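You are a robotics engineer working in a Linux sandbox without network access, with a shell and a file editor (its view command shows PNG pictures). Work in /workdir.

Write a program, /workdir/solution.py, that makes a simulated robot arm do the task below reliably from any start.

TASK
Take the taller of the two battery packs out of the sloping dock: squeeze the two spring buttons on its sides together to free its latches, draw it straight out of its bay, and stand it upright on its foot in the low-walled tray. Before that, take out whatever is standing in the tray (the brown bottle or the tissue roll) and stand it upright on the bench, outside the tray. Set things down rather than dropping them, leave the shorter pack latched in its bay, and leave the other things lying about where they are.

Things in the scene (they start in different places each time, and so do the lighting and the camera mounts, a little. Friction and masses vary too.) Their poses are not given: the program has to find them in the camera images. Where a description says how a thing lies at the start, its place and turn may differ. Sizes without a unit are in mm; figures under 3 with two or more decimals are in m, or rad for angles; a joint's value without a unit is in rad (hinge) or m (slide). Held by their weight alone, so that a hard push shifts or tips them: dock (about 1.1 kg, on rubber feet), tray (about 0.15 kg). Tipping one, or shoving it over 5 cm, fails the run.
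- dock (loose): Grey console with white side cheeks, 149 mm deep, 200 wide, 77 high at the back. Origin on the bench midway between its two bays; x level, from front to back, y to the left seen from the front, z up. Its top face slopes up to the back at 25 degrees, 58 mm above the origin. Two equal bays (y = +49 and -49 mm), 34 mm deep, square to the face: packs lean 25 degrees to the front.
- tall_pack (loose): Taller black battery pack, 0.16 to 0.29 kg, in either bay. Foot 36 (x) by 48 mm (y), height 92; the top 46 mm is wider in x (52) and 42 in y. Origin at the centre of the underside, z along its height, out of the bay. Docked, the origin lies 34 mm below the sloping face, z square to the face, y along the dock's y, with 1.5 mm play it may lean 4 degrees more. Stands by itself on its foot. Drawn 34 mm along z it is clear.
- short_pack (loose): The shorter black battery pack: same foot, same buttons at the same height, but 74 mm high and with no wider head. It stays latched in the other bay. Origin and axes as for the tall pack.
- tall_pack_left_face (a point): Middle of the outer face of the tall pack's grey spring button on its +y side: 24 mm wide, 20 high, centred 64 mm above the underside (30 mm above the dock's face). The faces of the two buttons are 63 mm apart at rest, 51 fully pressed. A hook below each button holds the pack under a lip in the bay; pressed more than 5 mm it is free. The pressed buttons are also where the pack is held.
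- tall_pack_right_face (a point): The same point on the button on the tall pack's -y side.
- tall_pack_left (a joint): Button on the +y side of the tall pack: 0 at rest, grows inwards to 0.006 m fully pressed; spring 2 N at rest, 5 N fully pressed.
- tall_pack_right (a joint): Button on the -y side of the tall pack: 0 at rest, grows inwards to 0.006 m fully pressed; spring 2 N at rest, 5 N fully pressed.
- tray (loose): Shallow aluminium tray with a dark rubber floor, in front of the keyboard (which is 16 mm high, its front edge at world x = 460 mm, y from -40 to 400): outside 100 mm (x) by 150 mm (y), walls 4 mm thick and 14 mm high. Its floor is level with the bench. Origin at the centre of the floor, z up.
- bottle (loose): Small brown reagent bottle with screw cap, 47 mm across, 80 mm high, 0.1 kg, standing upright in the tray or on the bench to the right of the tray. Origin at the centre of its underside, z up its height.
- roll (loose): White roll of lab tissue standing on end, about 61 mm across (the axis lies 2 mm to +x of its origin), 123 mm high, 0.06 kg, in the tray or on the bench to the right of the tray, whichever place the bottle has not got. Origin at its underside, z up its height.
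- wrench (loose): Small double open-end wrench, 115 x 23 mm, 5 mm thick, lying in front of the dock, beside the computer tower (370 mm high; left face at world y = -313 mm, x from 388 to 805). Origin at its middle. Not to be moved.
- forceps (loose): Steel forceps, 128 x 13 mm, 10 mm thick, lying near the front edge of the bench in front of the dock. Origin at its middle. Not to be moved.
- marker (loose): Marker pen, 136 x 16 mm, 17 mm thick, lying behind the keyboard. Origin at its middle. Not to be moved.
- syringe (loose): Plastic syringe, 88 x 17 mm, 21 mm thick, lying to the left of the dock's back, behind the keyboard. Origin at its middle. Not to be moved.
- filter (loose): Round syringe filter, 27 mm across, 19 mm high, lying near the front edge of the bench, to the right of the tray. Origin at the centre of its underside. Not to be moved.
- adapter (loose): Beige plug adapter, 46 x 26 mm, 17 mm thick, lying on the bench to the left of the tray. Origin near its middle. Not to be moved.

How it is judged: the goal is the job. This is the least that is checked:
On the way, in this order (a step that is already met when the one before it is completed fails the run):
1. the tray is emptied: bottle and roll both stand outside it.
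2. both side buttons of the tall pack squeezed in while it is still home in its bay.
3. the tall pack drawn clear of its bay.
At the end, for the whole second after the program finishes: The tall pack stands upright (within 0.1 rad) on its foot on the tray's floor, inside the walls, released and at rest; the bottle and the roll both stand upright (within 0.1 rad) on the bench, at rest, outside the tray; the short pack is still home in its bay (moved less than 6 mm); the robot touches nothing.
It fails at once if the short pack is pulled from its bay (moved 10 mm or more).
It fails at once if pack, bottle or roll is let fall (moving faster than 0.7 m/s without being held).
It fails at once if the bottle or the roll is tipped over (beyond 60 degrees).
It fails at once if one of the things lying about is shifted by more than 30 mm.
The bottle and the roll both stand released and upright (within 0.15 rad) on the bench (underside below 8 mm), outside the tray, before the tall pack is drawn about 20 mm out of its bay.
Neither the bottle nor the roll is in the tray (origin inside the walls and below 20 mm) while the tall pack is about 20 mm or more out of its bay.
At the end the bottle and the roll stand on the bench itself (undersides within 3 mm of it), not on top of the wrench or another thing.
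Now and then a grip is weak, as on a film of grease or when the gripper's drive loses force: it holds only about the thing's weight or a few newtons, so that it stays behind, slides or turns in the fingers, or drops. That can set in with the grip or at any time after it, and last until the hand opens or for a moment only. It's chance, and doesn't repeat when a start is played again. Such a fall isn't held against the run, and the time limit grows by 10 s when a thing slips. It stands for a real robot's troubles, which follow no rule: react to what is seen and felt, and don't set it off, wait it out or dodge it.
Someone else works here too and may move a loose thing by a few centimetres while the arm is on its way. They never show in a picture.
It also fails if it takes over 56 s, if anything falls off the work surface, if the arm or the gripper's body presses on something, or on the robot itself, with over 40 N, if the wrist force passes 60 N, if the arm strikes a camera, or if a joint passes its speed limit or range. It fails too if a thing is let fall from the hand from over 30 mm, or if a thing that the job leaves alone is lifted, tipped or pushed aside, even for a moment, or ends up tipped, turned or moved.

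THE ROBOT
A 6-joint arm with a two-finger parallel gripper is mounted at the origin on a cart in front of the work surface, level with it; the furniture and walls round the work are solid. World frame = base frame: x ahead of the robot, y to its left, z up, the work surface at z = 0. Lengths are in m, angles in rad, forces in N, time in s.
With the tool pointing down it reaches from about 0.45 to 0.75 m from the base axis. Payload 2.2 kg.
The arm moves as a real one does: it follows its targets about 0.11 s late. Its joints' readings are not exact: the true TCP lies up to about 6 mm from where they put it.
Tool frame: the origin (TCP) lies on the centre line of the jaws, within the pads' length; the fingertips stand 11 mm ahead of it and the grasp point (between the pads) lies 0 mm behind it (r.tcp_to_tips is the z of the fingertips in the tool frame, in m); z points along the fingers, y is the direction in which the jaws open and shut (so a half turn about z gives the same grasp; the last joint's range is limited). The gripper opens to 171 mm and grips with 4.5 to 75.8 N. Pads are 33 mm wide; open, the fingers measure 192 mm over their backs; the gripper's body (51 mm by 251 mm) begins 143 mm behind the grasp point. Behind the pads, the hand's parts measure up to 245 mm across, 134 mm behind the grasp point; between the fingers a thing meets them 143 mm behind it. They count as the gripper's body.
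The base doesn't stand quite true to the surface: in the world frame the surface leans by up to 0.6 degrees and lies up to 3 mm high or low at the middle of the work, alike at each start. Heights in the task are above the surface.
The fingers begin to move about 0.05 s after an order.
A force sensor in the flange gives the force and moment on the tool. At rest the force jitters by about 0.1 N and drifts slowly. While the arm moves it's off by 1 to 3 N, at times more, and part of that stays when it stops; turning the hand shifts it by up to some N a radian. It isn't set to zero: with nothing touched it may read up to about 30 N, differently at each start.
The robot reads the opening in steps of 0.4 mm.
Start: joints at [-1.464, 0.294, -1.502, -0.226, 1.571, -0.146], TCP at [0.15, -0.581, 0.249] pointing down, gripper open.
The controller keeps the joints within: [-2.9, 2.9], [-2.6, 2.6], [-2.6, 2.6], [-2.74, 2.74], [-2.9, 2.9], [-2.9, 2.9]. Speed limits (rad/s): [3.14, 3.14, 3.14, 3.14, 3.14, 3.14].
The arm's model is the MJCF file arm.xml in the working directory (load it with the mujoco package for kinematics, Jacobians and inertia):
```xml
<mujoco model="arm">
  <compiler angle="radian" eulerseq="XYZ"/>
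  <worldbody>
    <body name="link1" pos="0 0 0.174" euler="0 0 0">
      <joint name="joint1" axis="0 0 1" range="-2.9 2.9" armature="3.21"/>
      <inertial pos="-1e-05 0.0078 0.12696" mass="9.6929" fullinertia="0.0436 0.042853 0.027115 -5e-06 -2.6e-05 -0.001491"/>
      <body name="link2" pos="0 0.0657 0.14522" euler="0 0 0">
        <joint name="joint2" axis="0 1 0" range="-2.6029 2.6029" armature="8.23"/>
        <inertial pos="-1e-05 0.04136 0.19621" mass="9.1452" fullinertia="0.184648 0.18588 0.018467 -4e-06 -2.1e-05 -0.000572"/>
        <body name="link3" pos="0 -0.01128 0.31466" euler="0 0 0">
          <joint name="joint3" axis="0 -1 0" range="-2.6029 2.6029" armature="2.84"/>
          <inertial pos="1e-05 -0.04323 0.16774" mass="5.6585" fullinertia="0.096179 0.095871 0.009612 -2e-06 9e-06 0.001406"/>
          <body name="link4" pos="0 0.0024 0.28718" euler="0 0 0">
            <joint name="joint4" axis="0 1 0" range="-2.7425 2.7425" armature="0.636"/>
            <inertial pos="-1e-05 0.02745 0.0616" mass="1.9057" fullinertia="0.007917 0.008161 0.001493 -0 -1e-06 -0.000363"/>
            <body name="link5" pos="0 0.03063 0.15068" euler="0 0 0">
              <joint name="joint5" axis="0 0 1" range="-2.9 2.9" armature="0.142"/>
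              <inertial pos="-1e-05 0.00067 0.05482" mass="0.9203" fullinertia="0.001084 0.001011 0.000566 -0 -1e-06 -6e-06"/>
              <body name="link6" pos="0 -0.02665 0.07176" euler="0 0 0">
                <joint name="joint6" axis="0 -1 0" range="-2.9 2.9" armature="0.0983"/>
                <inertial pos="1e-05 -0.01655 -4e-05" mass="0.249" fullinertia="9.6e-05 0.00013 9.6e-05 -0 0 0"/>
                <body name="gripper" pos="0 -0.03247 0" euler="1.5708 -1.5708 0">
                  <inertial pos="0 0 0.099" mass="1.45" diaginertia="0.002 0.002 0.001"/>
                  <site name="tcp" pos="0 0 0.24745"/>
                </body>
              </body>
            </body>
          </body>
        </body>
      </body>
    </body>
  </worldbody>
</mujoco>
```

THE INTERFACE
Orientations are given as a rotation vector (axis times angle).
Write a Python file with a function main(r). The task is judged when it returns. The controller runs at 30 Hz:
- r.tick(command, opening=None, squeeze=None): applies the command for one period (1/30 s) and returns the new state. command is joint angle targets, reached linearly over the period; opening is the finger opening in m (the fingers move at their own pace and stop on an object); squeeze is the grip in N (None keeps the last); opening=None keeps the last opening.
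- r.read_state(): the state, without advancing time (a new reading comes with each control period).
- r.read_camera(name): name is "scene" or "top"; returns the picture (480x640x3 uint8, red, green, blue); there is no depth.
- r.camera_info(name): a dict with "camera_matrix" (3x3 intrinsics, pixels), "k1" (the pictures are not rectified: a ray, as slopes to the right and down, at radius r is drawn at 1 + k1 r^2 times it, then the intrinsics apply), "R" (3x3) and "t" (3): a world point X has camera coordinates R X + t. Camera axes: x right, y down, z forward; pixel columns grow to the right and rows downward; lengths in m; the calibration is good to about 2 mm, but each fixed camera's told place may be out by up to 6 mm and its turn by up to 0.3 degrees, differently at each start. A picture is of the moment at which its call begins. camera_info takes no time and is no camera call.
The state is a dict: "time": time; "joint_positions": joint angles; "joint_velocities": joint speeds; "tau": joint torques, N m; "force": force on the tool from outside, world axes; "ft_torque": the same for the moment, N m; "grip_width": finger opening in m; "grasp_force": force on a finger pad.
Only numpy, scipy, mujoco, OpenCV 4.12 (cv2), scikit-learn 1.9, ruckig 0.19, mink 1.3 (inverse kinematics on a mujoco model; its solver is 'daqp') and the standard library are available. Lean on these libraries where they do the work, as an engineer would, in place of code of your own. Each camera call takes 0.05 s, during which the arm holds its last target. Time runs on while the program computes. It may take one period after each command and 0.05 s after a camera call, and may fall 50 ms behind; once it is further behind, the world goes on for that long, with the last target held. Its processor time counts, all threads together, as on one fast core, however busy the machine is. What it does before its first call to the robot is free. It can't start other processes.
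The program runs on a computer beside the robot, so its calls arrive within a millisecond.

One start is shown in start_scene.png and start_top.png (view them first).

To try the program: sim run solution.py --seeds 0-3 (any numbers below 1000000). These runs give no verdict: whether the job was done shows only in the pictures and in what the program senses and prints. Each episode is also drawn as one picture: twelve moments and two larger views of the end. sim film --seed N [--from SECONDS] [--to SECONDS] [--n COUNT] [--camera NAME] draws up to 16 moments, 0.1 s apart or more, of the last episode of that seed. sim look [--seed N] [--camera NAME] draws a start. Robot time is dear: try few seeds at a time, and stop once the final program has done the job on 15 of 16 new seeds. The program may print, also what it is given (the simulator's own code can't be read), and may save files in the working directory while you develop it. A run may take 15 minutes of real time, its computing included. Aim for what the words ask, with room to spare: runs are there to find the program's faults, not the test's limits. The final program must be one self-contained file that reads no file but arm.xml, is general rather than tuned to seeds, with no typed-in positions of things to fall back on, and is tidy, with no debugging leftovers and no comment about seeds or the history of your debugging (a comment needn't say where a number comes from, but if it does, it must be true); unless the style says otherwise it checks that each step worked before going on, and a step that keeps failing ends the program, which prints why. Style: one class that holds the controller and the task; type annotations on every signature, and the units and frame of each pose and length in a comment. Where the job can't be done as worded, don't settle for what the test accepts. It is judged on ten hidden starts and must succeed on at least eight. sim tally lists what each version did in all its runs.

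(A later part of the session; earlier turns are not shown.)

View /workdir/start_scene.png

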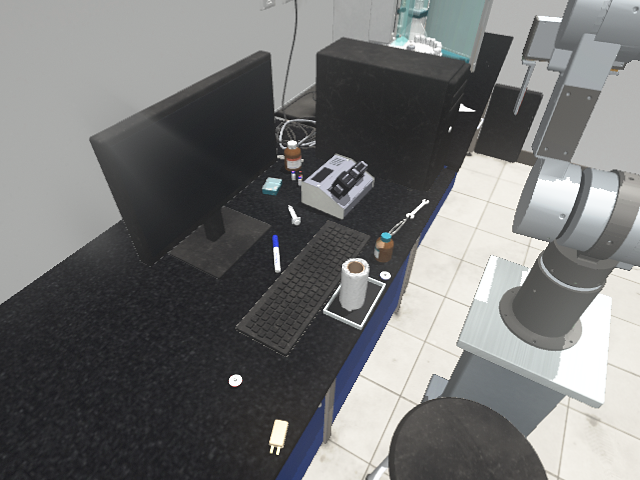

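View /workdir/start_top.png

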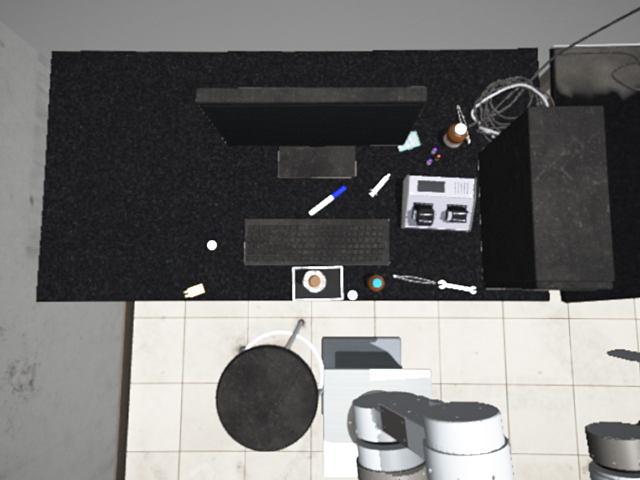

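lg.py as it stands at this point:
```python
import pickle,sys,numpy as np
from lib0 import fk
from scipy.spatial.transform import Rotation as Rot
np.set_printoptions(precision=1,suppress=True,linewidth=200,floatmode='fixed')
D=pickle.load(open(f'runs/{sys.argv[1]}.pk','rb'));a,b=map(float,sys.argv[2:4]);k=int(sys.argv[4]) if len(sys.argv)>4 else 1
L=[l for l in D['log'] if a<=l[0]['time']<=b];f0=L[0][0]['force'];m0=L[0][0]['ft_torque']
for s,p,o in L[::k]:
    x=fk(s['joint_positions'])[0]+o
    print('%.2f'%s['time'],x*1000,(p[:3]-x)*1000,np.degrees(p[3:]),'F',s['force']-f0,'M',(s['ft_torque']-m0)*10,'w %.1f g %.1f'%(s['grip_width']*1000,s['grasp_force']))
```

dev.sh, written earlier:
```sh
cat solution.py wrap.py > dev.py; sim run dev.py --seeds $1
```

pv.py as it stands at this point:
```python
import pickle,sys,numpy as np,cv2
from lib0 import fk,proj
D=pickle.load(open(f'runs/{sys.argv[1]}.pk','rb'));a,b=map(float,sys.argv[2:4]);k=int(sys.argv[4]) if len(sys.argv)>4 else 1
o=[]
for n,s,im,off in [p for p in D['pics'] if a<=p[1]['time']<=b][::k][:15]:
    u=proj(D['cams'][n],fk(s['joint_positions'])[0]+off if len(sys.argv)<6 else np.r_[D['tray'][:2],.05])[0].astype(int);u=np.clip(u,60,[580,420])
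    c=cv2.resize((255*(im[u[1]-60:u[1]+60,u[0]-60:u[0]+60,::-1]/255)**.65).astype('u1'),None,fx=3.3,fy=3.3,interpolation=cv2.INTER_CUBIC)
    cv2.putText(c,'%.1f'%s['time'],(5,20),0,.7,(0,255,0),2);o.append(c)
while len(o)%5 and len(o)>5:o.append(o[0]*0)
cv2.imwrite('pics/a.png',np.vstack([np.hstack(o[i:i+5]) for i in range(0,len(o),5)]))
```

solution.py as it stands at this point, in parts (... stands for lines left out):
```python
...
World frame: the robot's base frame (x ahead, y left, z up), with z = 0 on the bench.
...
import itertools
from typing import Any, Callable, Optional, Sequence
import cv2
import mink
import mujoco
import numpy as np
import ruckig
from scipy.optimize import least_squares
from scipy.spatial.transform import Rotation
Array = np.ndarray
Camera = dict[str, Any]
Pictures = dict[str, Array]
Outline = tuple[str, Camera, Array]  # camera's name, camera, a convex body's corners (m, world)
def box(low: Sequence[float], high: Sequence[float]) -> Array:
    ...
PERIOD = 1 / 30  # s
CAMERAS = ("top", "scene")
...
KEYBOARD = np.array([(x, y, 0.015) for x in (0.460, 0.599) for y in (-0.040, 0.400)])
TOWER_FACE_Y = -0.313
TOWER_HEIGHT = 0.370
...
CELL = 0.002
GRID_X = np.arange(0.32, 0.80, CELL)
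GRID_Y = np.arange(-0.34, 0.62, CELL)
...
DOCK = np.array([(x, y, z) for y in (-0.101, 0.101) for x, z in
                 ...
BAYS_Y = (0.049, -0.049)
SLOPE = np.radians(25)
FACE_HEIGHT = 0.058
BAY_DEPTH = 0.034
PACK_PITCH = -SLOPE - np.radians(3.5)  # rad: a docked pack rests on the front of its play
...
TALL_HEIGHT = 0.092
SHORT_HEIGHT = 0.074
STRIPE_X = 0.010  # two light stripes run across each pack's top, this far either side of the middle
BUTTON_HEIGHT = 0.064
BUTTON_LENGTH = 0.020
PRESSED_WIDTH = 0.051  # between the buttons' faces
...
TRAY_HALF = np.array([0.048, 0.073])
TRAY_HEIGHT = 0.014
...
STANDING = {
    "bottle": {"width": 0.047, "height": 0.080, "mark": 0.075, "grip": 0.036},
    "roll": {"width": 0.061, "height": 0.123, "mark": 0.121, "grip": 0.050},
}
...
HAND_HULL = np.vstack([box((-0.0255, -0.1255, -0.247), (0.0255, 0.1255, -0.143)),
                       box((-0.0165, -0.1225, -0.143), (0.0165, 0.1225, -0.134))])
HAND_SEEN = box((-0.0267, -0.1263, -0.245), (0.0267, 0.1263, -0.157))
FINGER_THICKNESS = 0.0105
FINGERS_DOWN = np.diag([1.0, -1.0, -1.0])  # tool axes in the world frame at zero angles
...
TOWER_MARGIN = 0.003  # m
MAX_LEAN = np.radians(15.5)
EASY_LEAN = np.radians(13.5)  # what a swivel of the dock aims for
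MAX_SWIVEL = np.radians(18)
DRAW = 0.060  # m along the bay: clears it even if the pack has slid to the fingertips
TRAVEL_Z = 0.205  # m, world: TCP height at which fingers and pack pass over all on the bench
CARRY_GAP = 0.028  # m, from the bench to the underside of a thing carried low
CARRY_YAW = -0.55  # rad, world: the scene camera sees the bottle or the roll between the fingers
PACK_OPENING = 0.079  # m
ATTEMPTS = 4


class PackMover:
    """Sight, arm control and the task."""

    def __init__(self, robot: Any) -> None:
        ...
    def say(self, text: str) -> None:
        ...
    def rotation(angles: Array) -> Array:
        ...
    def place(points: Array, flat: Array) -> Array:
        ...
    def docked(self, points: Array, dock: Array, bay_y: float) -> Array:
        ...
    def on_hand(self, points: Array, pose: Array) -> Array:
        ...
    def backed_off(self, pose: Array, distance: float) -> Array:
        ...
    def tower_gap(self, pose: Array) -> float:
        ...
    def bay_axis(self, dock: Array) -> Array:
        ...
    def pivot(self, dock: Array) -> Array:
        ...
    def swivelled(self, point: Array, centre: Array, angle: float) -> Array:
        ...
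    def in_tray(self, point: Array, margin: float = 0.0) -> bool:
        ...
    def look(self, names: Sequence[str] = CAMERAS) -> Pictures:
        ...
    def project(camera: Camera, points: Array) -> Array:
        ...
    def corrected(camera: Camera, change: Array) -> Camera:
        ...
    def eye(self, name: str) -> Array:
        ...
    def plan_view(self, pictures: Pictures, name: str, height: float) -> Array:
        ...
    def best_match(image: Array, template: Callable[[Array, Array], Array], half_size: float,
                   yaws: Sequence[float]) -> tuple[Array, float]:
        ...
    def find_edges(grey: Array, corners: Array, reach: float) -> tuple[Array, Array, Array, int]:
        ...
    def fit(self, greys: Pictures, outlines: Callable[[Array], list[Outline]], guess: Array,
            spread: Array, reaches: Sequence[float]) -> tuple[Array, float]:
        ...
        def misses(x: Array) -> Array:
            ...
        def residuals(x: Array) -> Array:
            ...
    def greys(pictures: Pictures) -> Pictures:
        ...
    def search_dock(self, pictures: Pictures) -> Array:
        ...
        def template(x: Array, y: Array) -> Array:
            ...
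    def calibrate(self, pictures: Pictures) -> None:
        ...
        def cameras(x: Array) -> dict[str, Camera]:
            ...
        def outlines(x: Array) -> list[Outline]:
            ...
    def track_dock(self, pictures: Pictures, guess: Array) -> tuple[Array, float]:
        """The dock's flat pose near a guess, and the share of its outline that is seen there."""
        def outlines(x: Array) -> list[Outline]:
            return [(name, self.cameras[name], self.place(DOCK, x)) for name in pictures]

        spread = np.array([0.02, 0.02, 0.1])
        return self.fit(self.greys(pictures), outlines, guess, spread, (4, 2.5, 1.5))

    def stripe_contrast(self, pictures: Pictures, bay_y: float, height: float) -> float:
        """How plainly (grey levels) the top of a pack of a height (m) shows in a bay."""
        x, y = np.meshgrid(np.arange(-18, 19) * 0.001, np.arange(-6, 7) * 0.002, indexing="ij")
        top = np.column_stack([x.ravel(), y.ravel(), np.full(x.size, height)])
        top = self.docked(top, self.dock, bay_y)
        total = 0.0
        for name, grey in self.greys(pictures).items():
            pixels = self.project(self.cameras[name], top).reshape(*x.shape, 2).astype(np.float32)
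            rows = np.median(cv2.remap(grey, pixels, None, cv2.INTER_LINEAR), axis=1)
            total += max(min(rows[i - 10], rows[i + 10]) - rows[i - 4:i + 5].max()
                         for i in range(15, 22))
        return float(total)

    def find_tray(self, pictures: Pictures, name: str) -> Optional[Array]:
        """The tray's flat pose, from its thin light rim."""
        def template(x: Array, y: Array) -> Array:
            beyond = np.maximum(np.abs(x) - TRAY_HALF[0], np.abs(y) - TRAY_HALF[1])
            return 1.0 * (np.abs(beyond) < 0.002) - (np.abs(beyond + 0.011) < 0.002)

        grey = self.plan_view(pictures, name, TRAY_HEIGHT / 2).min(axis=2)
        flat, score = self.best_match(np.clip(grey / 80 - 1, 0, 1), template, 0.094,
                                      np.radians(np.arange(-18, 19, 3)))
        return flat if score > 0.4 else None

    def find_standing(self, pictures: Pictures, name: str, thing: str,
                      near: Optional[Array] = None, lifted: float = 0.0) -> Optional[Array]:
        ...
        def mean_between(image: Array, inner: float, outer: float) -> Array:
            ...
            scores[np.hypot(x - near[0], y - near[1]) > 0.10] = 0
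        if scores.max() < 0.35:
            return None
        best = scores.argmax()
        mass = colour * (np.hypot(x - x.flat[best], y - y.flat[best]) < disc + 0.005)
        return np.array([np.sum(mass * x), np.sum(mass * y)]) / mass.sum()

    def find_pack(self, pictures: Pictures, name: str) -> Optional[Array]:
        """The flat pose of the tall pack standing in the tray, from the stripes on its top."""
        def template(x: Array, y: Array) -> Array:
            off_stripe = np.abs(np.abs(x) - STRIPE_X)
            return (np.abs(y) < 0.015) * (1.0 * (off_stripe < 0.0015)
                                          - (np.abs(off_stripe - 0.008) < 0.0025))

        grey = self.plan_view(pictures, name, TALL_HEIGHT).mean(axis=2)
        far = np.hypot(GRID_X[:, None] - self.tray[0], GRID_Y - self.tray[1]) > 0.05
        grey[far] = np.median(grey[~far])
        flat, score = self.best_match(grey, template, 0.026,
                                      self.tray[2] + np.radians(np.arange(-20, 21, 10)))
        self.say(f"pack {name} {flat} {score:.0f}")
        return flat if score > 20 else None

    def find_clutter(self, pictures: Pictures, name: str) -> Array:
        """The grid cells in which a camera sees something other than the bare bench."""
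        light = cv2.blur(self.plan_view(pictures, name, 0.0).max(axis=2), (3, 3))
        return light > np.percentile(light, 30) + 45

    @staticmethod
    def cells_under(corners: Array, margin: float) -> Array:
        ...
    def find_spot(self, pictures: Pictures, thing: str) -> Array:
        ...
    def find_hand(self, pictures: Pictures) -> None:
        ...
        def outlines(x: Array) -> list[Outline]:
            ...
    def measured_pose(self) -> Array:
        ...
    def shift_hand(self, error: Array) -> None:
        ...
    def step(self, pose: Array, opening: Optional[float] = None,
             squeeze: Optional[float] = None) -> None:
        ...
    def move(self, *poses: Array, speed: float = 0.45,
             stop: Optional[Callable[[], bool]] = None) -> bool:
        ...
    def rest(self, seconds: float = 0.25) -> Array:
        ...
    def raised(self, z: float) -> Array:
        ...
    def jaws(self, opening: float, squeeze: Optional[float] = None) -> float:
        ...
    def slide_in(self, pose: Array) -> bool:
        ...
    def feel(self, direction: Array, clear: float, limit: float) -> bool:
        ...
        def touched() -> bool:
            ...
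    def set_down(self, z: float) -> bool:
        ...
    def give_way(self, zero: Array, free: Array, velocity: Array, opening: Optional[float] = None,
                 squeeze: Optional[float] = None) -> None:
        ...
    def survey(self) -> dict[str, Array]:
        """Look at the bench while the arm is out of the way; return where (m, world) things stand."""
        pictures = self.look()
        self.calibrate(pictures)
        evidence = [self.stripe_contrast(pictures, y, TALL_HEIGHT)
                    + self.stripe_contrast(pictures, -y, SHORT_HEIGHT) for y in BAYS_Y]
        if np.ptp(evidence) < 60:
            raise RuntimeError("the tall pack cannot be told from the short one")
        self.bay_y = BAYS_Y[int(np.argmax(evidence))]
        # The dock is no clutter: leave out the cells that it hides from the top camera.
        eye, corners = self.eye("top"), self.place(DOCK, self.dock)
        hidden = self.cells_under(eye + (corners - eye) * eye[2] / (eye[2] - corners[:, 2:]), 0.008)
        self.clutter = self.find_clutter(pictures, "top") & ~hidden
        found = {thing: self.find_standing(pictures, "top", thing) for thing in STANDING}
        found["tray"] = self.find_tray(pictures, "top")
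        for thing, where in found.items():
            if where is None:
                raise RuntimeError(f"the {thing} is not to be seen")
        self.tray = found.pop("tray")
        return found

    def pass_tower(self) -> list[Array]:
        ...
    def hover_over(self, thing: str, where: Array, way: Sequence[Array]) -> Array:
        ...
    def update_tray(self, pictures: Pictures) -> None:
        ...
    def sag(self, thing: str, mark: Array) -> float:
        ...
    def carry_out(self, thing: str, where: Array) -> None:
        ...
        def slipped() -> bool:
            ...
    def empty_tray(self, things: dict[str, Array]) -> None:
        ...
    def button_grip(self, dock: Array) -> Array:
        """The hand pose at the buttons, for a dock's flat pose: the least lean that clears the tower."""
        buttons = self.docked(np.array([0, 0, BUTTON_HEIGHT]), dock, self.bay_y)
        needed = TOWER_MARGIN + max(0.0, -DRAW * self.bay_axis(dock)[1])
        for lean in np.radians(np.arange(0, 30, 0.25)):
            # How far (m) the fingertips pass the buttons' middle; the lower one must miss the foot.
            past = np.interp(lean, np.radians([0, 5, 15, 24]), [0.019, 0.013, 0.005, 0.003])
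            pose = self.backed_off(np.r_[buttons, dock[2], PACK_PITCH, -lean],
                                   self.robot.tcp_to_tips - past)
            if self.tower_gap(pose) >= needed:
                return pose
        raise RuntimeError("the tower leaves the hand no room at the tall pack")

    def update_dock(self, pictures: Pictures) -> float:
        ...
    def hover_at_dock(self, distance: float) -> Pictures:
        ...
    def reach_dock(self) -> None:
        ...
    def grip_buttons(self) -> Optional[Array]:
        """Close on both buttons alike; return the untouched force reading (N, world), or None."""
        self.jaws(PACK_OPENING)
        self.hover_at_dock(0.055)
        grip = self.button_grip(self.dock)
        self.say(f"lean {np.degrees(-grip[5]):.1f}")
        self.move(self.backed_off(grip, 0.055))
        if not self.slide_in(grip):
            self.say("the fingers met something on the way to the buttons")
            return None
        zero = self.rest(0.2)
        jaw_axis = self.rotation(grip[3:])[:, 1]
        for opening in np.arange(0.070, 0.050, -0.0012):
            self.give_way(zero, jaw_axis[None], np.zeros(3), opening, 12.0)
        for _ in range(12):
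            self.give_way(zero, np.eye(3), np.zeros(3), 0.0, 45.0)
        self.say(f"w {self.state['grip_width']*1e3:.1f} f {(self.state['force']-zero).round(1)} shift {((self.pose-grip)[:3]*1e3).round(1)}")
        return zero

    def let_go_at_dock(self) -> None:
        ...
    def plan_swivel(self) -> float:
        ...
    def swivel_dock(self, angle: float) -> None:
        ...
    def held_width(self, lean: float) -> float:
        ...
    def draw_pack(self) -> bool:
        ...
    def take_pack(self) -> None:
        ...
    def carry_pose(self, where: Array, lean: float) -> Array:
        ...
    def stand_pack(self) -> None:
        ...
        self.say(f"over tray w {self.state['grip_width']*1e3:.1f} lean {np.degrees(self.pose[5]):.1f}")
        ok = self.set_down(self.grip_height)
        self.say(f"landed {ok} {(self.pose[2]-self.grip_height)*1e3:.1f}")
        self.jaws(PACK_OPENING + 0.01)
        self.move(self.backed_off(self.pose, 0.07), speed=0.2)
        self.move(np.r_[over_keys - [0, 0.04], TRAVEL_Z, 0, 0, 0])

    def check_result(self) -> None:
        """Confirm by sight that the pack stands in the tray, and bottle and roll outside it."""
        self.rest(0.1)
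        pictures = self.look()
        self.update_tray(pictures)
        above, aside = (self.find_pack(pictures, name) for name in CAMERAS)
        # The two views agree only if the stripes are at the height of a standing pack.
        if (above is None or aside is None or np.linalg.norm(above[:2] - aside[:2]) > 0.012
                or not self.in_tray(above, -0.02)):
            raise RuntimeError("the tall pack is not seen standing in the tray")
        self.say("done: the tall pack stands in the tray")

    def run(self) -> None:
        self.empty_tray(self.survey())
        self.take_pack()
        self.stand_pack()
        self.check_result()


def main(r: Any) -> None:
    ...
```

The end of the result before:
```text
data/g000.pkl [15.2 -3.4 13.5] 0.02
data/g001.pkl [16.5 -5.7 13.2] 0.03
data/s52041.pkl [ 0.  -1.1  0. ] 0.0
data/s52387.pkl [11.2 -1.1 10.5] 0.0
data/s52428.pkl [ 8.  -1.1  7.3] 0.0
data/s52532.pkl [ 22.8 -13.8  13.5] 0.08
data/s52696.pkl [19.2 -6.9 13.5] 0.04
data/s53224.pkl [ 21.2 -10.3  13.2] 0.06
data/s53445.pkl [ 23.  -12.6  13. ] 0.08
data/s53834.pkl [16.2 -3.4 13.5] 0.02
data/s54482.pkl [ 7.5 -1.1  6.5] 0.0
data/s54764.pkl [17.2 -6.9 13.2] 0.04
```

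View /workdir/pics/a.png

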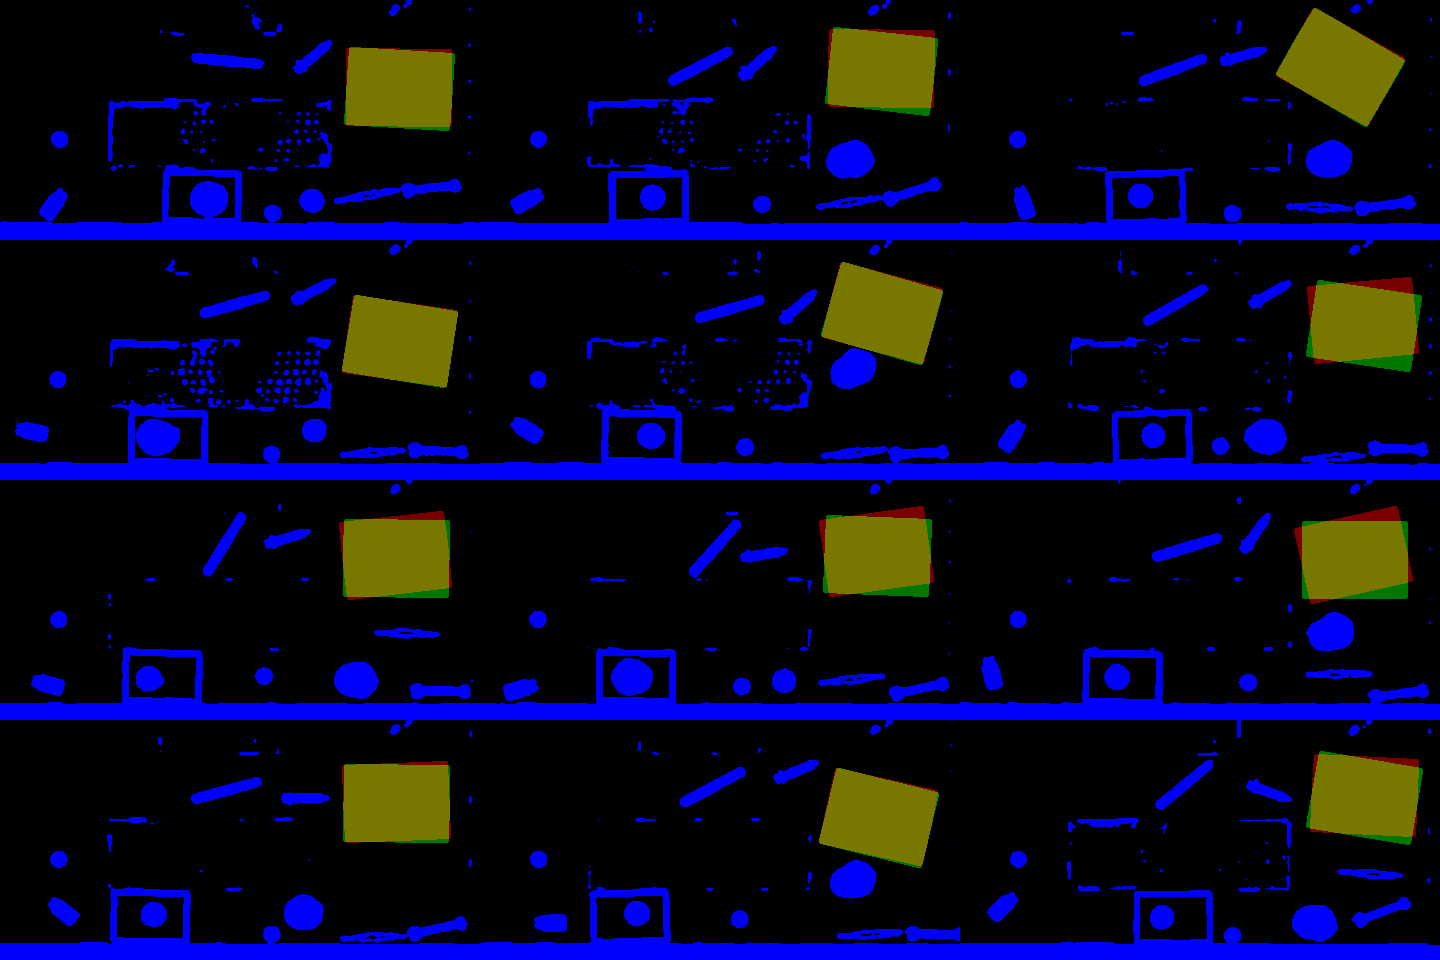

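```bash
cd /workdir; sh dev.sh 0,2,3
```

```text
seed 0: ran (39.2 s, 1.02 s of it while the program computed)
  peaks (forces smoothed over 0.04 s; joint_speed as a share of its limit): {'wrist_N': 12.94, 'joint_speed': 0.56}
  printed:
      4.5 s  hand [-1.5 -2.8  2.6 -1.9 -3.5  1.6] 0.59
    28 28 28 28 28 29 29 29 29 30 30 30  12.4 s  the bottle stands on the bench
     15.4 s  dock [ 637.4 -183.3  -12.2] [-0.   0.   0.2] 0.87
     15.4 s  hand [ 1.4  3.2 -5.5 -4.3 -3.3  0.5] 0.51
     17.0 s  touch True 3.5
     17.4 s  dock [ 637.3 -183.3  -10.9] [-0.1 -0.   1.2] 0.82
     19.0 s  dock [ 637.4 -183.3  -10.6] [0.1 0.1 0.3] 0.86
     19.0 s  lean 16.5
     21.1 s  w 56.3 f [-2.2 -3.4  3.5] shift [-0.2 -1.9  0.5]
     21.7 s  dock [ 634.7 -180.2  -37.5] [ -2.7   3.1 -26.9] 0.76
     21.7 s  pivot [-1.4  2.7] f [ 6.  -3.7 -1.2]
     22.4 s  dock [ 632.  -178.7  -66.8] [ -2.7   1.5 -29.3] 0.75
     22.4 s  pivot [-2.6  3.7] f [5.5 3.3 1.6]
     23.0 s  dock [ 631.1 -180.2  -96.5] [ -0.9  -1.5 -29.7] 0.74
     23.0 s  pivot [-2.1  1.6] f [1.7 6.9 6.9]
     23.5 s  dock [ 631.6 -181.3 -105.6] [ 0.5 -1.1 -9.1] 0.73
     23.5 s  pivot [-1.2  0.3] f [-2.5  9.1  9.6]
     24.6 s  the dock was swivelled -5 degrees
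     25.6 s  dock [ 631.8 -181.2 -105.6] [0.1 0.  0. ] 0.82
     25.6 s  lean 13.2
     27.6 s  w 55.2 f [-2.2 -1.6  2.8] shift [-0.4 -0.4  0.8]
     28.9 s  pull [-2.1  4.2  4.9  4.1  4.   4.3  2.9  3.2  2.4  3.4  2.1  1.5  1.1] w 55.2
     28.9 s  the tall pack is out of its bay
     33.2 s  over tray w 55.2 lean -13.2
     35.1 s  landed True -5.2
     37.7 s  pack top [0.398      0.278      0.05235988] 114
     37.7 s  pack scene [0.412      0.306      0.05235988] 99
     37.7 s  stopped: the tall pack is not seen standing in the tray
    log 54610
seed 2: ran (40.31 s, 0.99 s of it while the program computed)
  peaks (forces smoothed over 0.04 s; joint_speed as a share of its limit): {'wrist_N': 10.03, 'joint_speed': 0.57}; upsets: ['roll was moved 19 mm at 32.5 s']
  printed:
      4.5 s  hand [-2.7 -4.1 -0.3 -0.5 -0.2 -0.6] 0.46
    28 29 29 29 30 30 31 31 31 31 32 31  12.4 s  the bottle stands on the bench
     15.3 s  dock [ 614.3 -189.5   92.6] [-0.1  0.  -0.8] 0.93
     15.3 s  hand [-0.2  2.9 -0.5 -3.8 -3.8  5.9] 0.49
     16.8 s  touch True 6.1
     17.2 s  dock [ 614.5 -189.5   94.2] [ 0.2 -0.   1.6] 0.89
     18.9 s  dock [ 614.4 -189.4   92.1] [-0.2  0.1 -2. ] 0.87
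     18.9 s  lean 22.8
     21.1 s  w 58.6 f [-2.2 -3.5  3.3] shift [-0.3 -2.   0.6]
     21.7 s  dock [ 612.  -186.    70.5] [ -2.4   3.4 -21.6] 0.76
     21.7 s  pivot [-1.3  3.2] f [ 4.5 -4.2  0.6]
     22.4 s  dock [ 609.3 -184.8   51.8] [ -2.7   1.2 -18.7] 0.76
     22.4 s  pivot [-3.   4.2] f [ 6.7 -0.1  1.4]
     23.1 s  dock [ 607.7 -186.1   14.1] [ -1.7  -1.3 -37.7] 0.75
     23.1 s  pivot [-2.8  2.4] f [1.6 6.  8.3]
     23.7 s  dock [ 606.8 -188.4  -43.4] [ -0.9  -2.3 -57.5] 0.73
     23.7 s  pivot [-0.9 -0.8] f [1.4 4.1 8.4]
     24.4 s  dock [ 604.  -189.1 -110.6] [ -2.8  -0.7 -67.2] 0.73
     24.4 s  pivot [-0.5 -2.7] f [5.9 3.3 5.7]
     25.0 s  dock [ 601.1 -188.7 -152.8] [ -2.8   0.4 -42.2] 0.72
     25.0 s  pivot [-1.4 -3.2] f [ 5.8 -1.4  4.3]
     26.0 s  the dock was swivelled -14 degrees
     27.1 s  dock [ 601.3 -188.5 -153.4] [ 0.2  0.2 -0.6] 0.85
     27.1 s  lean 14.3
     29.2 s  w 55.6 f [-2.  -2.8  3.9] shift [-0.2 -1.1  0.7]
     30.4 s  pull [-3.9  3.1  3.6  3.1  3.5  3.   2.7  3.   1.7  2.2  1.9  2.   1.5] w 55.6
     30.4 s  the tall pack is out of its bay
     34.5 s  over tray w 55.6 lean -14.3
     36.5 s  landed True -6.7
     38.9 s  pack top [ 0.458       0.218      -0.12217305] 94
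     38.9 s  pack scene [0.402      0.228      0.05235988] 106
     38.9 s  stopped: the tall pack is not seen standing in the tray
    log 52532
seed 3: ran (33.22 s, 1.06 s of it while the program computed)
  peaks (forces smoothed over 0.04 s; joint_speed as a share of its limit): {'wrist_N': 13.26, 'joint_speed': 0.56}; upsets: ['roll was moved 25 mm at 3.6 s']
  printed:
      4.4 s  the roll has been moved
      5.2 s  hand [-2.3  1.1  0.9 -4.4  2.6  1. ] 0.54
    27 27 28 28 27 27 28 28 28  13.0 s  the roll stands on the bench
     15.9 s  dock [ 572.9 -177.6 -140.4] [-0.   0.   0.2] 0.94
     15.9 s  hand [ 1.  -1.8 -5.4 -3.1  3.   2.2] 0.46
     17.6 s  touch True 1.8
     18.0 s  dock [ 573.2 -177.6 -140.3] [ 0.3 -0.   0.1] 0.93
     19.5 s  dock [ 573.  -177.5 -143.3] [-0.1  0.2 -3. ] 0.95
     19.5 s  lean 11.0
     21.7 s  w 54.1 f [-2.1 -1.8  1.5] shift [-0.6 -0.4  0.2]
     22.9 s  pull [-2.   4.4  3.8  4.4  4.4  4.2  2.7  3.1  2.3  2.8  2.8  3.2  1.6] w 54.1
     22.9 s  the tall pack is out of its bay
     27.2 s  over tray w 54.1 lean -11.0
     29.2 s  landed True -5.1
     31.7 s  pack top [0.46  0.272 0.   ] 93
     31.7 s  pack scene [0.4   0.282 0.   ] 113
     31.7 s  stopped: the tall pack is not seen standing in the tray
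    log 52387
seed 0 drawn, picture: /workdir/pics/film_25_0.png
seed 2 drawn, picture: /workdir/pics/film_25_2.png
seed 3 drawn, picture: /workdir/pics/film_25_3.png
3 run
```

```bash
cd /workdir; for k in 54610 52532 52387; do python - <<E
import pickle;D=pickle.load(open('runs/$k.pk','rb'));print(D['pics'][-3][1]['time'])
E
done > /tmp/ts; i=0; for k in 54610 52532 52387; do i=$((i+1)); t=$(sed -n ${i}p /tmp/ts); python pv.py $k $(python -c "print($t-.01)") 60 1 tray; cp pics/a.png pics/c$i.png; done; python -c "
import cv2,numpy as np
cv2.imwrite('pics/a.png',np.vstack([cv2.imread(f'pics/c{i}.png') for i in (1,2,3)]))"; python lg.py 52532 35.8 37.3 1
```

View /workdir/pics/a.png

```text
35.82 [406.0 230.0  71.6] [-0.0  0.0 -1.4] [  0.0   0.0 -14.3] F [0.0 0.0 0.0] M [0.0 0.0 0.0] w 55.6 g 44.7
35.85 [406.0 230.0  71.2] [-0.0  0.0 -1.4] [  0.0   0.0 -14.3] F [ 0.2 -0.1 -0.1] M [ 0.2 -0.1 -0.1] w 55.6 g 44.7
35.88 [406.1 230.0  70.7] [-0.1  0.0 -1.4] [  0.0   0.0 -14.3] F [ 0.2 -0.3 -0.4] M [ 0.2 -0.0 -0.0] w 55.6 g 44.7
35.92 [406.1 230.0  70.3] [-0.1 -0.0 -1.4] [  0.0   0.0 -14.3] F [ 0.0 -0.1 -0.6] M [ 0.1  0.1 -0.0] w 55.6 g 44.7
35.95 [406.1 230.0  69.8] [-0.1 -0.0 -1.4] [  0.0   0.0 -14.3] F [ 0.1 -0.6 -0.8] M [ 0.3  0.1 -0.0] w 55.6 g 44.7
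35.98 [406.1 230.0  69.3] [-0.1  0.0 -1.4] [  0.0   0.0 -14.3] F [-0.1 -0.2 -0.6] M [ 0.1  0.1 -0.0] w 55.6 g 44.7
36.02 [406.1 230.0  68.8] [-0.1  0.0 -1.4] [  0.0   0.0 -14.3] F [-0.2  0.2 -0.2] M [ 0.1  0.2 -0.1] w 55.6 g 44.7
36.05 [406.1 230.0  68.4] [-0.1  0.0 -1.4] [  0.0   0.0 -14.3] F [-0.6 -0.1 -0.4] M [ 0.1 -0.1 -0.1] w 55.6 g 44.7
36.08 [406.1 230.0  67.9] [-0.1  0.0 -1.4] [  0.0   0.0 -14.3] F [-0.6  0.1 -0.7] M [ 0.1 -0.0 -0.2] w 55.6 g 44.7
36.12 [406.1 230.0  67.4] [-0.1  0.0 -1.4] [  0.0   0.0 -14.3] F [-0.7  0.4 -0.2] M [-0.0 -0.1 -0.3] w 55.6 g 44.7
36.15 [406.1 230.0  67.0] [-0.1  0.0 -1.4] [  0.0   0.0 -14.3] F [-1.0  0.3 -0.4] M [ 0.1 -0.1 -0.2] w 55.6 g 44.7
36.18 [406.1 230.0  66.5] [-0.1  0.0 -1.4] [  0.0   0.0 -14.3] F [-1.0  0.3 -0.5] M [ 0.1 -0.0 -0.2] w 55.6 g 44.7
36.22 [406.1 230.0  66.0] [-0.1  0.0 -1.4] [  0.0   0.0 -14.3] F [-0.6 -0.1 -0.6] M [ 0.1 -0.2 -0.2] w 55.6 g 44.7
36.25 [406.1 230.0  65.6] [-0.1  0.0 -1.4] [  0.0   0.0 -14.3] F [-0.6  0.3 -0.2] M [-0.0  0.0 -0.2] w 55.6 g 44.7
36.28 [406.1 230.0  65.1] [-0.1  0.0 -1.4] [  0.0   0.0 -14.3] F [-0.9  0.5 -0.5] M [ 0.0 -0.1 -0.1] w 55.6 g 44.7
36.32 [406.1 230.0  64.6] [-0.1  0.0 -1.4] [  0.0   0.0 -14.3] F [-0.7  0.3 -0.2] M [ 0.0 -0.1 -0.3] w 55.6 g 44.7
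36.35 [406.1 230.0  64.2] [-0.1  0.0 -1.4] [  0.0   0.0 -14.3] F [-1.2 -0.1 -0.2] M [ 0.1 -0.0 -0.3] w 55.6 g 44.7
36.38 [406.1 230.0  63.7] [-0.1  0.0 -1.4] [  0.0   0.0 -14.3] F [-1.3  0.1 -0.5] M [ 0.2 -0.1 -0.3] w 55.6 g 44.7
36.42 [406.1 230.0  63.2] [-0.1  0.0 -1.4] [  0.0   0.0 -14.3] F [-1.6 -0.4  0.1] M [ 0.0  0.2 -0.3] w 55.6 g 44.7
36.45 [406.4 230.1  63.1] [-0.4 -0.1 -1.7] [  0.0   0.0 -14.3] F [-2.9 -0.6  3.9] M [-4.2  4.0 -1.3] w 55.6 g 44.7
36.48 [406.9 230.2  63.1] [-0.5 -0.2  0.0] [  0.0  -0.1 -14.2] F [-3.5 -0.6  7.5] M [-6.5  6.1 -2.0] w 55.6 g 44.7
36.52 [407.2 230.3  63.0] [-0.8 -0.2  0.1] [  0.0  -0.1 -14.2] F [-3.1 -0.2  8.4] M [-7.3  6.7 -2.1] w 55.6 g 44.7
36.55 [407.1 230.3  63.0] [-0.8 -0.2  0.0] [  0.0  -0.1 -14.2] F [-2.7 -0.4  6.7] M [-6.0  5.2 -1.7] w 55.9 g 18.7
36.58 [406.7 230.6  62.8] [-0.4 -0.5  0.3] [  0.0  -0.1 -14.2] F [-1.2  1.4  2.5] M [ 2.3  1.5 -0.5] w 58.2 g 4.1
36.62 [406.4 230.3  62.6] [-0.1 -0.2  0.5] [  0.0  -0.1 -14.2] F [-0.8 -0.3  0.5] M [-0.1 -0.7  0.0] w 61.6 g 3.2
36.65 [406.1 230.0  62.3] [0.3 0.1 0.8] [  0.0  -0.1 -14.2] F [-1.8 -1.5  2.1] M [-0.8  1.9 -0.6] w 65.4 g 1.7
36.68 [406.3 229.9  62.5] [0.1 0.1 0.6] [  0.0  -0.1 -14.2] F [-0.4 -1.1  1.3] M [-1.9 -0.5 -0.0] w 69.2 g 0.0
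36.72 [406.3 230.1  62.6] [ 0.0 -0.0  0.4] [  0.0  -0.1 -14.2] F [-0.5  0.1  1.7] M [-0.5  0.3 -0.2] w 73.3 g 0.0
36.75 [406.3 230.0  62.7] [0.0 0.0 0.4] [  0.0  -0.1 -14.2] F [-0.2 -0.4  1.7] M [-0.9 -0.0 -0.1] w 77.5 g 0.0
36.78 [406.3 229.9  62.7] [0.1 0.1 0.4] [  0.0  -0.1 -14.2] F [-0.2 -0.4  1.5] M [-1.2  0.0 -0.0] w 81.6 g 0.0
36.82 [406.2 230.0  62.7] [0.2 0.1 0.4] [  0.0  -0.1 -14.2] F [-0.4 -0.3  1.4] M [-0.8  0.3 -0.2] w 85.4 g 0.0
36.85 [406.2 230.0  62.7] [0.2 0.1 0.4] [  0.0  -0.1 -14.2] F [-0.2 -0.1  1.5] M [-0.9  0.1 -0.1] w 87.3 g 0.0
36.88 [406.3 230.0  62.8] [0.1 0.1 0.3] [  0.0  -0.1 -14.2] F [-0.3 -0.4  1.5] M [-0.9  0.1 -0.1] w 88.1 g 0.0
36.92 [406.3 230.0  62.8] [0.1 0.1 0.3] [  0.0  -0.1 -14.2] F [-0.2 -0.4  1.5] M [-0.9  0.1 -0.1] w 88.5 g 0.0
36.95 [406.2 230.0  62.8] [0.1 0.1 0.2] [  0.0  -0.1 -14.2] F [-0.4 -0.4  1.6] M [-1.0  0.1 -0.1] w 88.8 g 0.0
36.98 [406.2 230.0  62.8] [0.1 0.1 0.2] [  0.0  -0.1 -14.2] F [-0.3 -0.3  1.5] M [-0.9  0.3 -0.2] w 88.8 g 0.0
37.02 [406.2 230.0  62.9] [0.1 0.1 0.2] [  0.0  -0.1 -14.2] F [-0.2 -0.4  1.6] M [-1.1  0.1 -0.1] w 88.8 g 0.0
37.05 [406.2 230.0  62.9] [0.1 0.1 0.2] [  0.0  -0.1 -14.2] F [-0.3 -0.2  1.7] M [-0.9  0.0 -0.1] w 88.8 g 0.0
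37.08 [406.2 230.0  62.9] [0.1 0.2 0.6] [  0.0  -0.1 -14.2] F [-0.1 -0.1  1.4] M [-0.9  0.1 -0.1] w 88.8 g 0.0
37.12 [406.2 229.9  62.9] [0.2 0.5 1.5] [  0.0  -0.1 -14.2] F [0.0 0.2 1.5] M [-0.9 -0.0 -0.1] w 88.8 g 0.0
37.15 [406.0 229.8  62.9] [0.4 1.0 3.3] [  0.0  -0.1 -14.2] F [ 0.2 -0.4  0.9] M [-1.0 -0.1  0.1] w 88.8 g 0.0
37.18 [405.5 229.7  63.1] [0.8 1.9 6.2] [  0.0  -0.1 -14.2] F [ 0.4 -0.9  0.5] M [-0.9 -0.0 -0.0] w 88.8 g 0.0
37.22 [405.0 229.7  63.7] [1.4 3.0 9.8] [  0.0  -0.1 -14.2] F [-0.3 -0.1 -0.5] M [-0.8 -0.0 -0.2] w 88.8 g 0.0
37.25 [404.4 229.9  65.2] [ 1.9  4.2 13.7] [  0.0  -0.1 -14.2] F [-0.3 -0.1 -0.9] M [-1.0  0.2 -0.1] w 88.8 g 0.0
37.28 [404.0 230.4  67.9] [ 2.3  5.2 17.0] [  0.0  -0.1 -14.2] F [-0.2 -0.8 -0.6] M [-1.1  0.2 -0.2] w 88.8 g 0.0
```

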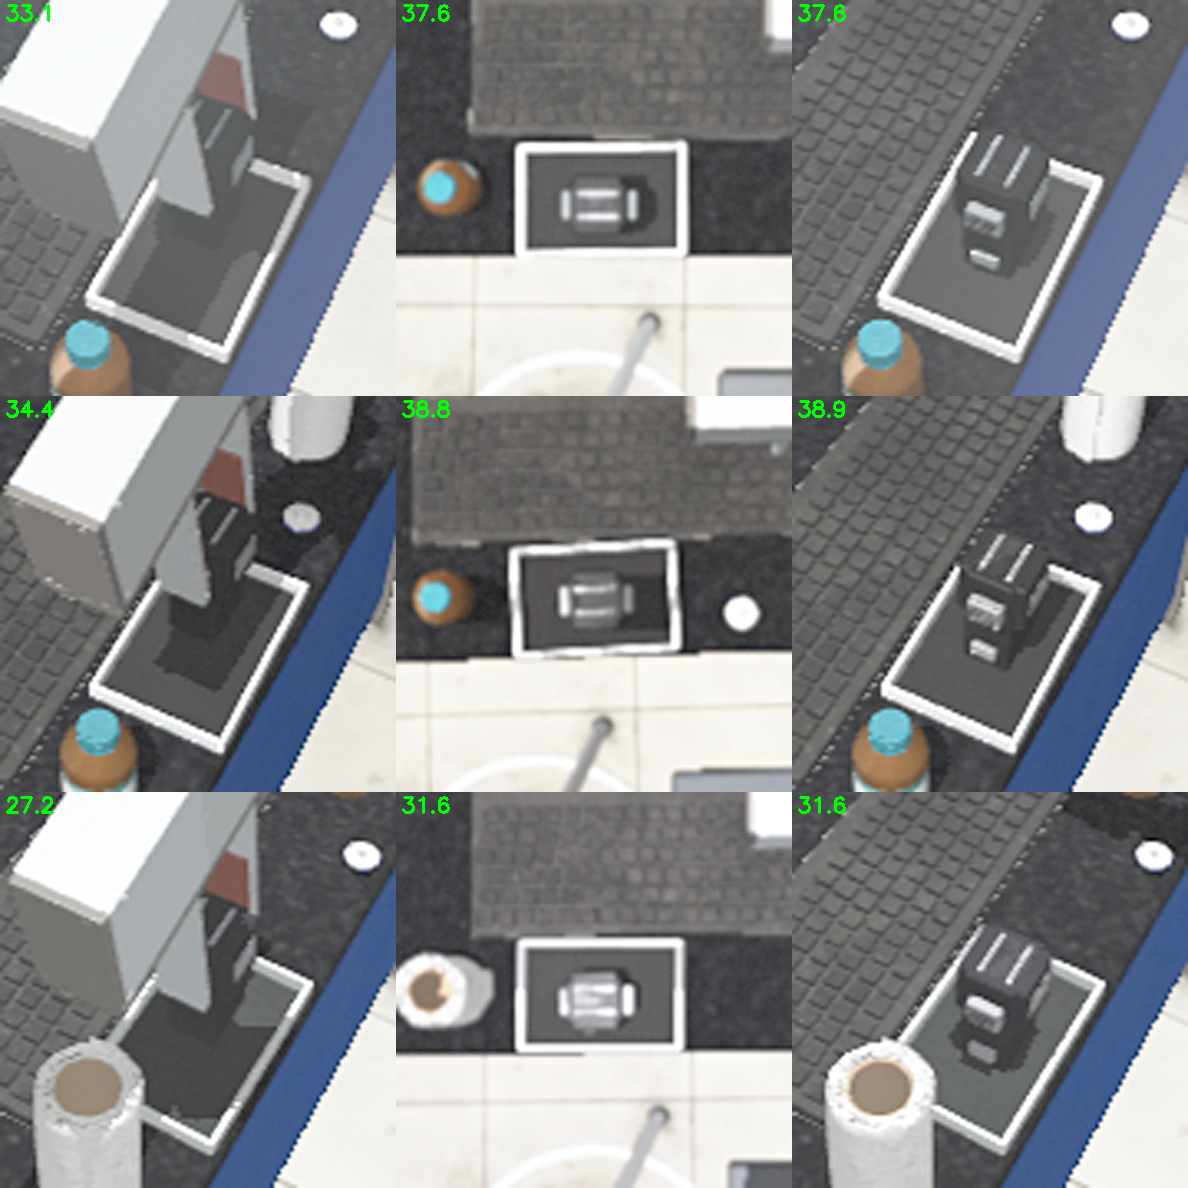

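```bash
cd /workdir; python - <<'E'
s=open('solution.py').read()
a=s.index("    def find_pack");b=s.index("    def find_clutter");s=s[:a]+s[b:]
a=s.index("    def stripe_contrast");b=s.index("    def find_tray")
s=s[:a]+'''    def stripe_contrast(self, pictures: Pictures, to_world: Callable[[Array], Array],
                        height: float, slack: int) -> float:
        """How plainly (grey levels) the top of a pack of a height (m) shows, give or take slack (mm).

        to_world takes points (m) from the supposed pack frame to the world frame.
        """
        stripe = round(STRIPE_X * 1000)  # mm
        x, y = np.meshgrid(np.arange(-stripe - slack, stripe + slack + 1) * 0.001,
                           np.arange(-6, 7) * 0.002, indexing="ij")
        top = to_world(np.column_stack([x.ravel(), y.ravel(), np.full(x.size, height)]))
        total = 0.0
        for name, grey in self.greys(pictures).items():
            pixels = self.project(self.cameras[name], top).reshape(*x.shape, 2).astype(np.float32)
            rows = np.median(cv2.remap(grey, pixels, None, cv2.INTER_LINEAR), axis=1)
            total += max(min(rows[i - stripe], rows[i + stripe]) - rows[i - 4:i + 5].max()
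                         for i in range(stripe, len(rows) - stripe))
        return float(total)

    def find_tall_bay(self, pictures: Pictures) -> float:
        """The y (m, dock frame) of the bay that holds the tall pack."""
        def contrast(bay_y: float, height: float) -> float:
            return self.stripe_contrast(
                pictures, lambda points: self.docked(points, self.dock, bay_y), height, 3)

        evidence = [contrast(y, TALL_HEIGHT) + contrast(-y, SHORT_HEIGHT) for y in BAYS_Y]
        if np.ptp(evidence) < 40:
            raise RuntimeError("the tall pack cannot be told from the short one")
        return BAYS_Y[int(np.argmax(evidence))]

'''+s[b:]
a=s.index("        evidence = [self.stripe");b=s.index("        # The dock is no clutter")
s=s[:a]+"        self.bay_y = self.find_tall_bay(pictures)\n"+s[b:]
a=s.index("    def check_result");b=s.index("    def run")
s=s[:a]+'''    def check_pack(self) -> None:
        """Confirm by sight that the pack's top is where that of a pack standing in the tray is."""
        pictures = self.look(["scene"])
        self.update_tray(pictures)
        contrast = max(self.stripe_contrast(
            pictures, lambda points: self.place(points, self.tray + [0, 0, yaw]), TALL_HEIGHT, 20)
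            for yaw in (-0.2, 0.0, 0.2))
        self.say(f"contrast {contrast:.0f}")
        if contrast < 20:
            raise RuntimeError("the tall pack is not seen standing in the tray")
        self.say("done: the tall pack stands in the tray")

'''+s[b:]
s=s.replace("self.check_result()","self.check_pack()")
s=s.replace("[0.019, 0.013, 0.005, 0.003]","[0.019, 0.014, 0.0075, 0.006]")
a=s.index("        if not self.slide_in(grip):");b=s.index('''        for _ in range(12):''')
s=s[:a]+'''        if not self.slide_in(self.backed_off(grip, SEATING)):
            self.say("the fingers met something on the way to the buttons")
            return None
        zero = self.rest(0.2)
        _, jaw_axis, backwards = self.rotation(grip[3:]).T
        pressed = self.held_width(-grip[5])
        for opening in np.linspace(pressed + 0.016, pressed + 0.003, 12):
            self.give_way(zero, jaw_axis[None], np.zeros(3), opening, 7.0)
        # Pads that stick would rock the pack off its seat as the buttons go in: keep them sliding.
        for _ in range(12):
            self.give_way(zero, jaw_axis[None], -backwards * SEATING / (12 * PERIOD), 0.0, 7.0)
        self.say(f"w {self.state['grip_width']*1e3:.1f} f {(self.state['force']-zero).round(1)}")
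'''+s[b:]
s=s.replace("PACK_OPENING = 0.079  # m","PACK_OPENING = 0.079  # m\nSEATING = 0.004  # m that the pads slide down the buttons as they close")
open('solution.py','w').write(s)
E
cat > exp.py <<'E'

def run(self):
    self.survey()
    self.move(*self.pass_tower(), np.array([.5,-.03,.25,0,0,0]))
    self.reach_dock()
    global TOWER_MARGIN
    for m in (0.003,0.009,0.015,0.021):
        TOWER_MARGIN=m
        self.grip_buttons(); self.let_go_at_dock()
PackMover.run=run
E
cat solution.py exp.py wrap.py > dev.py; sim run dev.py --seeds 3
```

```text
seed 3: ran (26.8 s, 0.3 s of it while the program computed)
  peaks (forces smoothed over 0.04 s; joint_speed as a share of its limit): {'wrist_N': 22.3, 'joint_speed': 0.79}
  printed:
      5.6 s  dock [ 572.9 -177.6 -140.5] [ 0.  0. -0.] 0.94
      5.6 s  hand [-1.1 -0.9 -5.  -2.9  3.2  2.2] 0.46
      7.3 s  touch True 1.3
      7.7 s  dock [ 573.2 -177.6 -140.4] [ 0.3 -0.   0.2] 0.94
      9.2 s  dock [ 573.  -177.5 -143.6] [-0.1  0.2 -3.2] 0.95
      9.2 s  lean 11.2
     11.2 s  w 54.8 f [-9.4  3.9 12.2]
     11.6 s  w 53.3 f [ 1.7 -1.5  0.9] shift [-2.   0.5  2.5]
     13.5 s  dock [ 573.  -177.4 -145.4] [ 0.   0.1 -1.8] 0.93
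     13.5 s  lean 13.0
     15.5 s  w 55.6 f [-8.5  3.6 12. ]
     15.9 s  w 54.1 f [ 1.1 -1.6  2.4] shift [-1.9  0.1  2.7]
     17.8 s  dock [ 573.  -177.3 -144.5] [-0.   0.1  0.9] 0.93
     17.8 s  lean 15.0
     19.7 s  w 56.3 f [-10.9   4.4  13.5]
     20.1 s  w 54.8 f [ 3.7 -3.2 -0.4] shift [-2.   0.1  2.6]
     22.1 s  dock [ 573.4 -177.6 -142.4] [ 0.4 -0.2  2.1] 0.86
     22.1 s  lean 17.0
     24.0 s  w 57.5 f [-10.7   4.1  13. ]
     24.4 s  w 55.9 f [ 1.2 -2.1  1.3] shift [-2.2 -0.   2.7]
    log 52387
seed 3 drawn, picture: /workdir/pics/film_26_3.png
1 run
```

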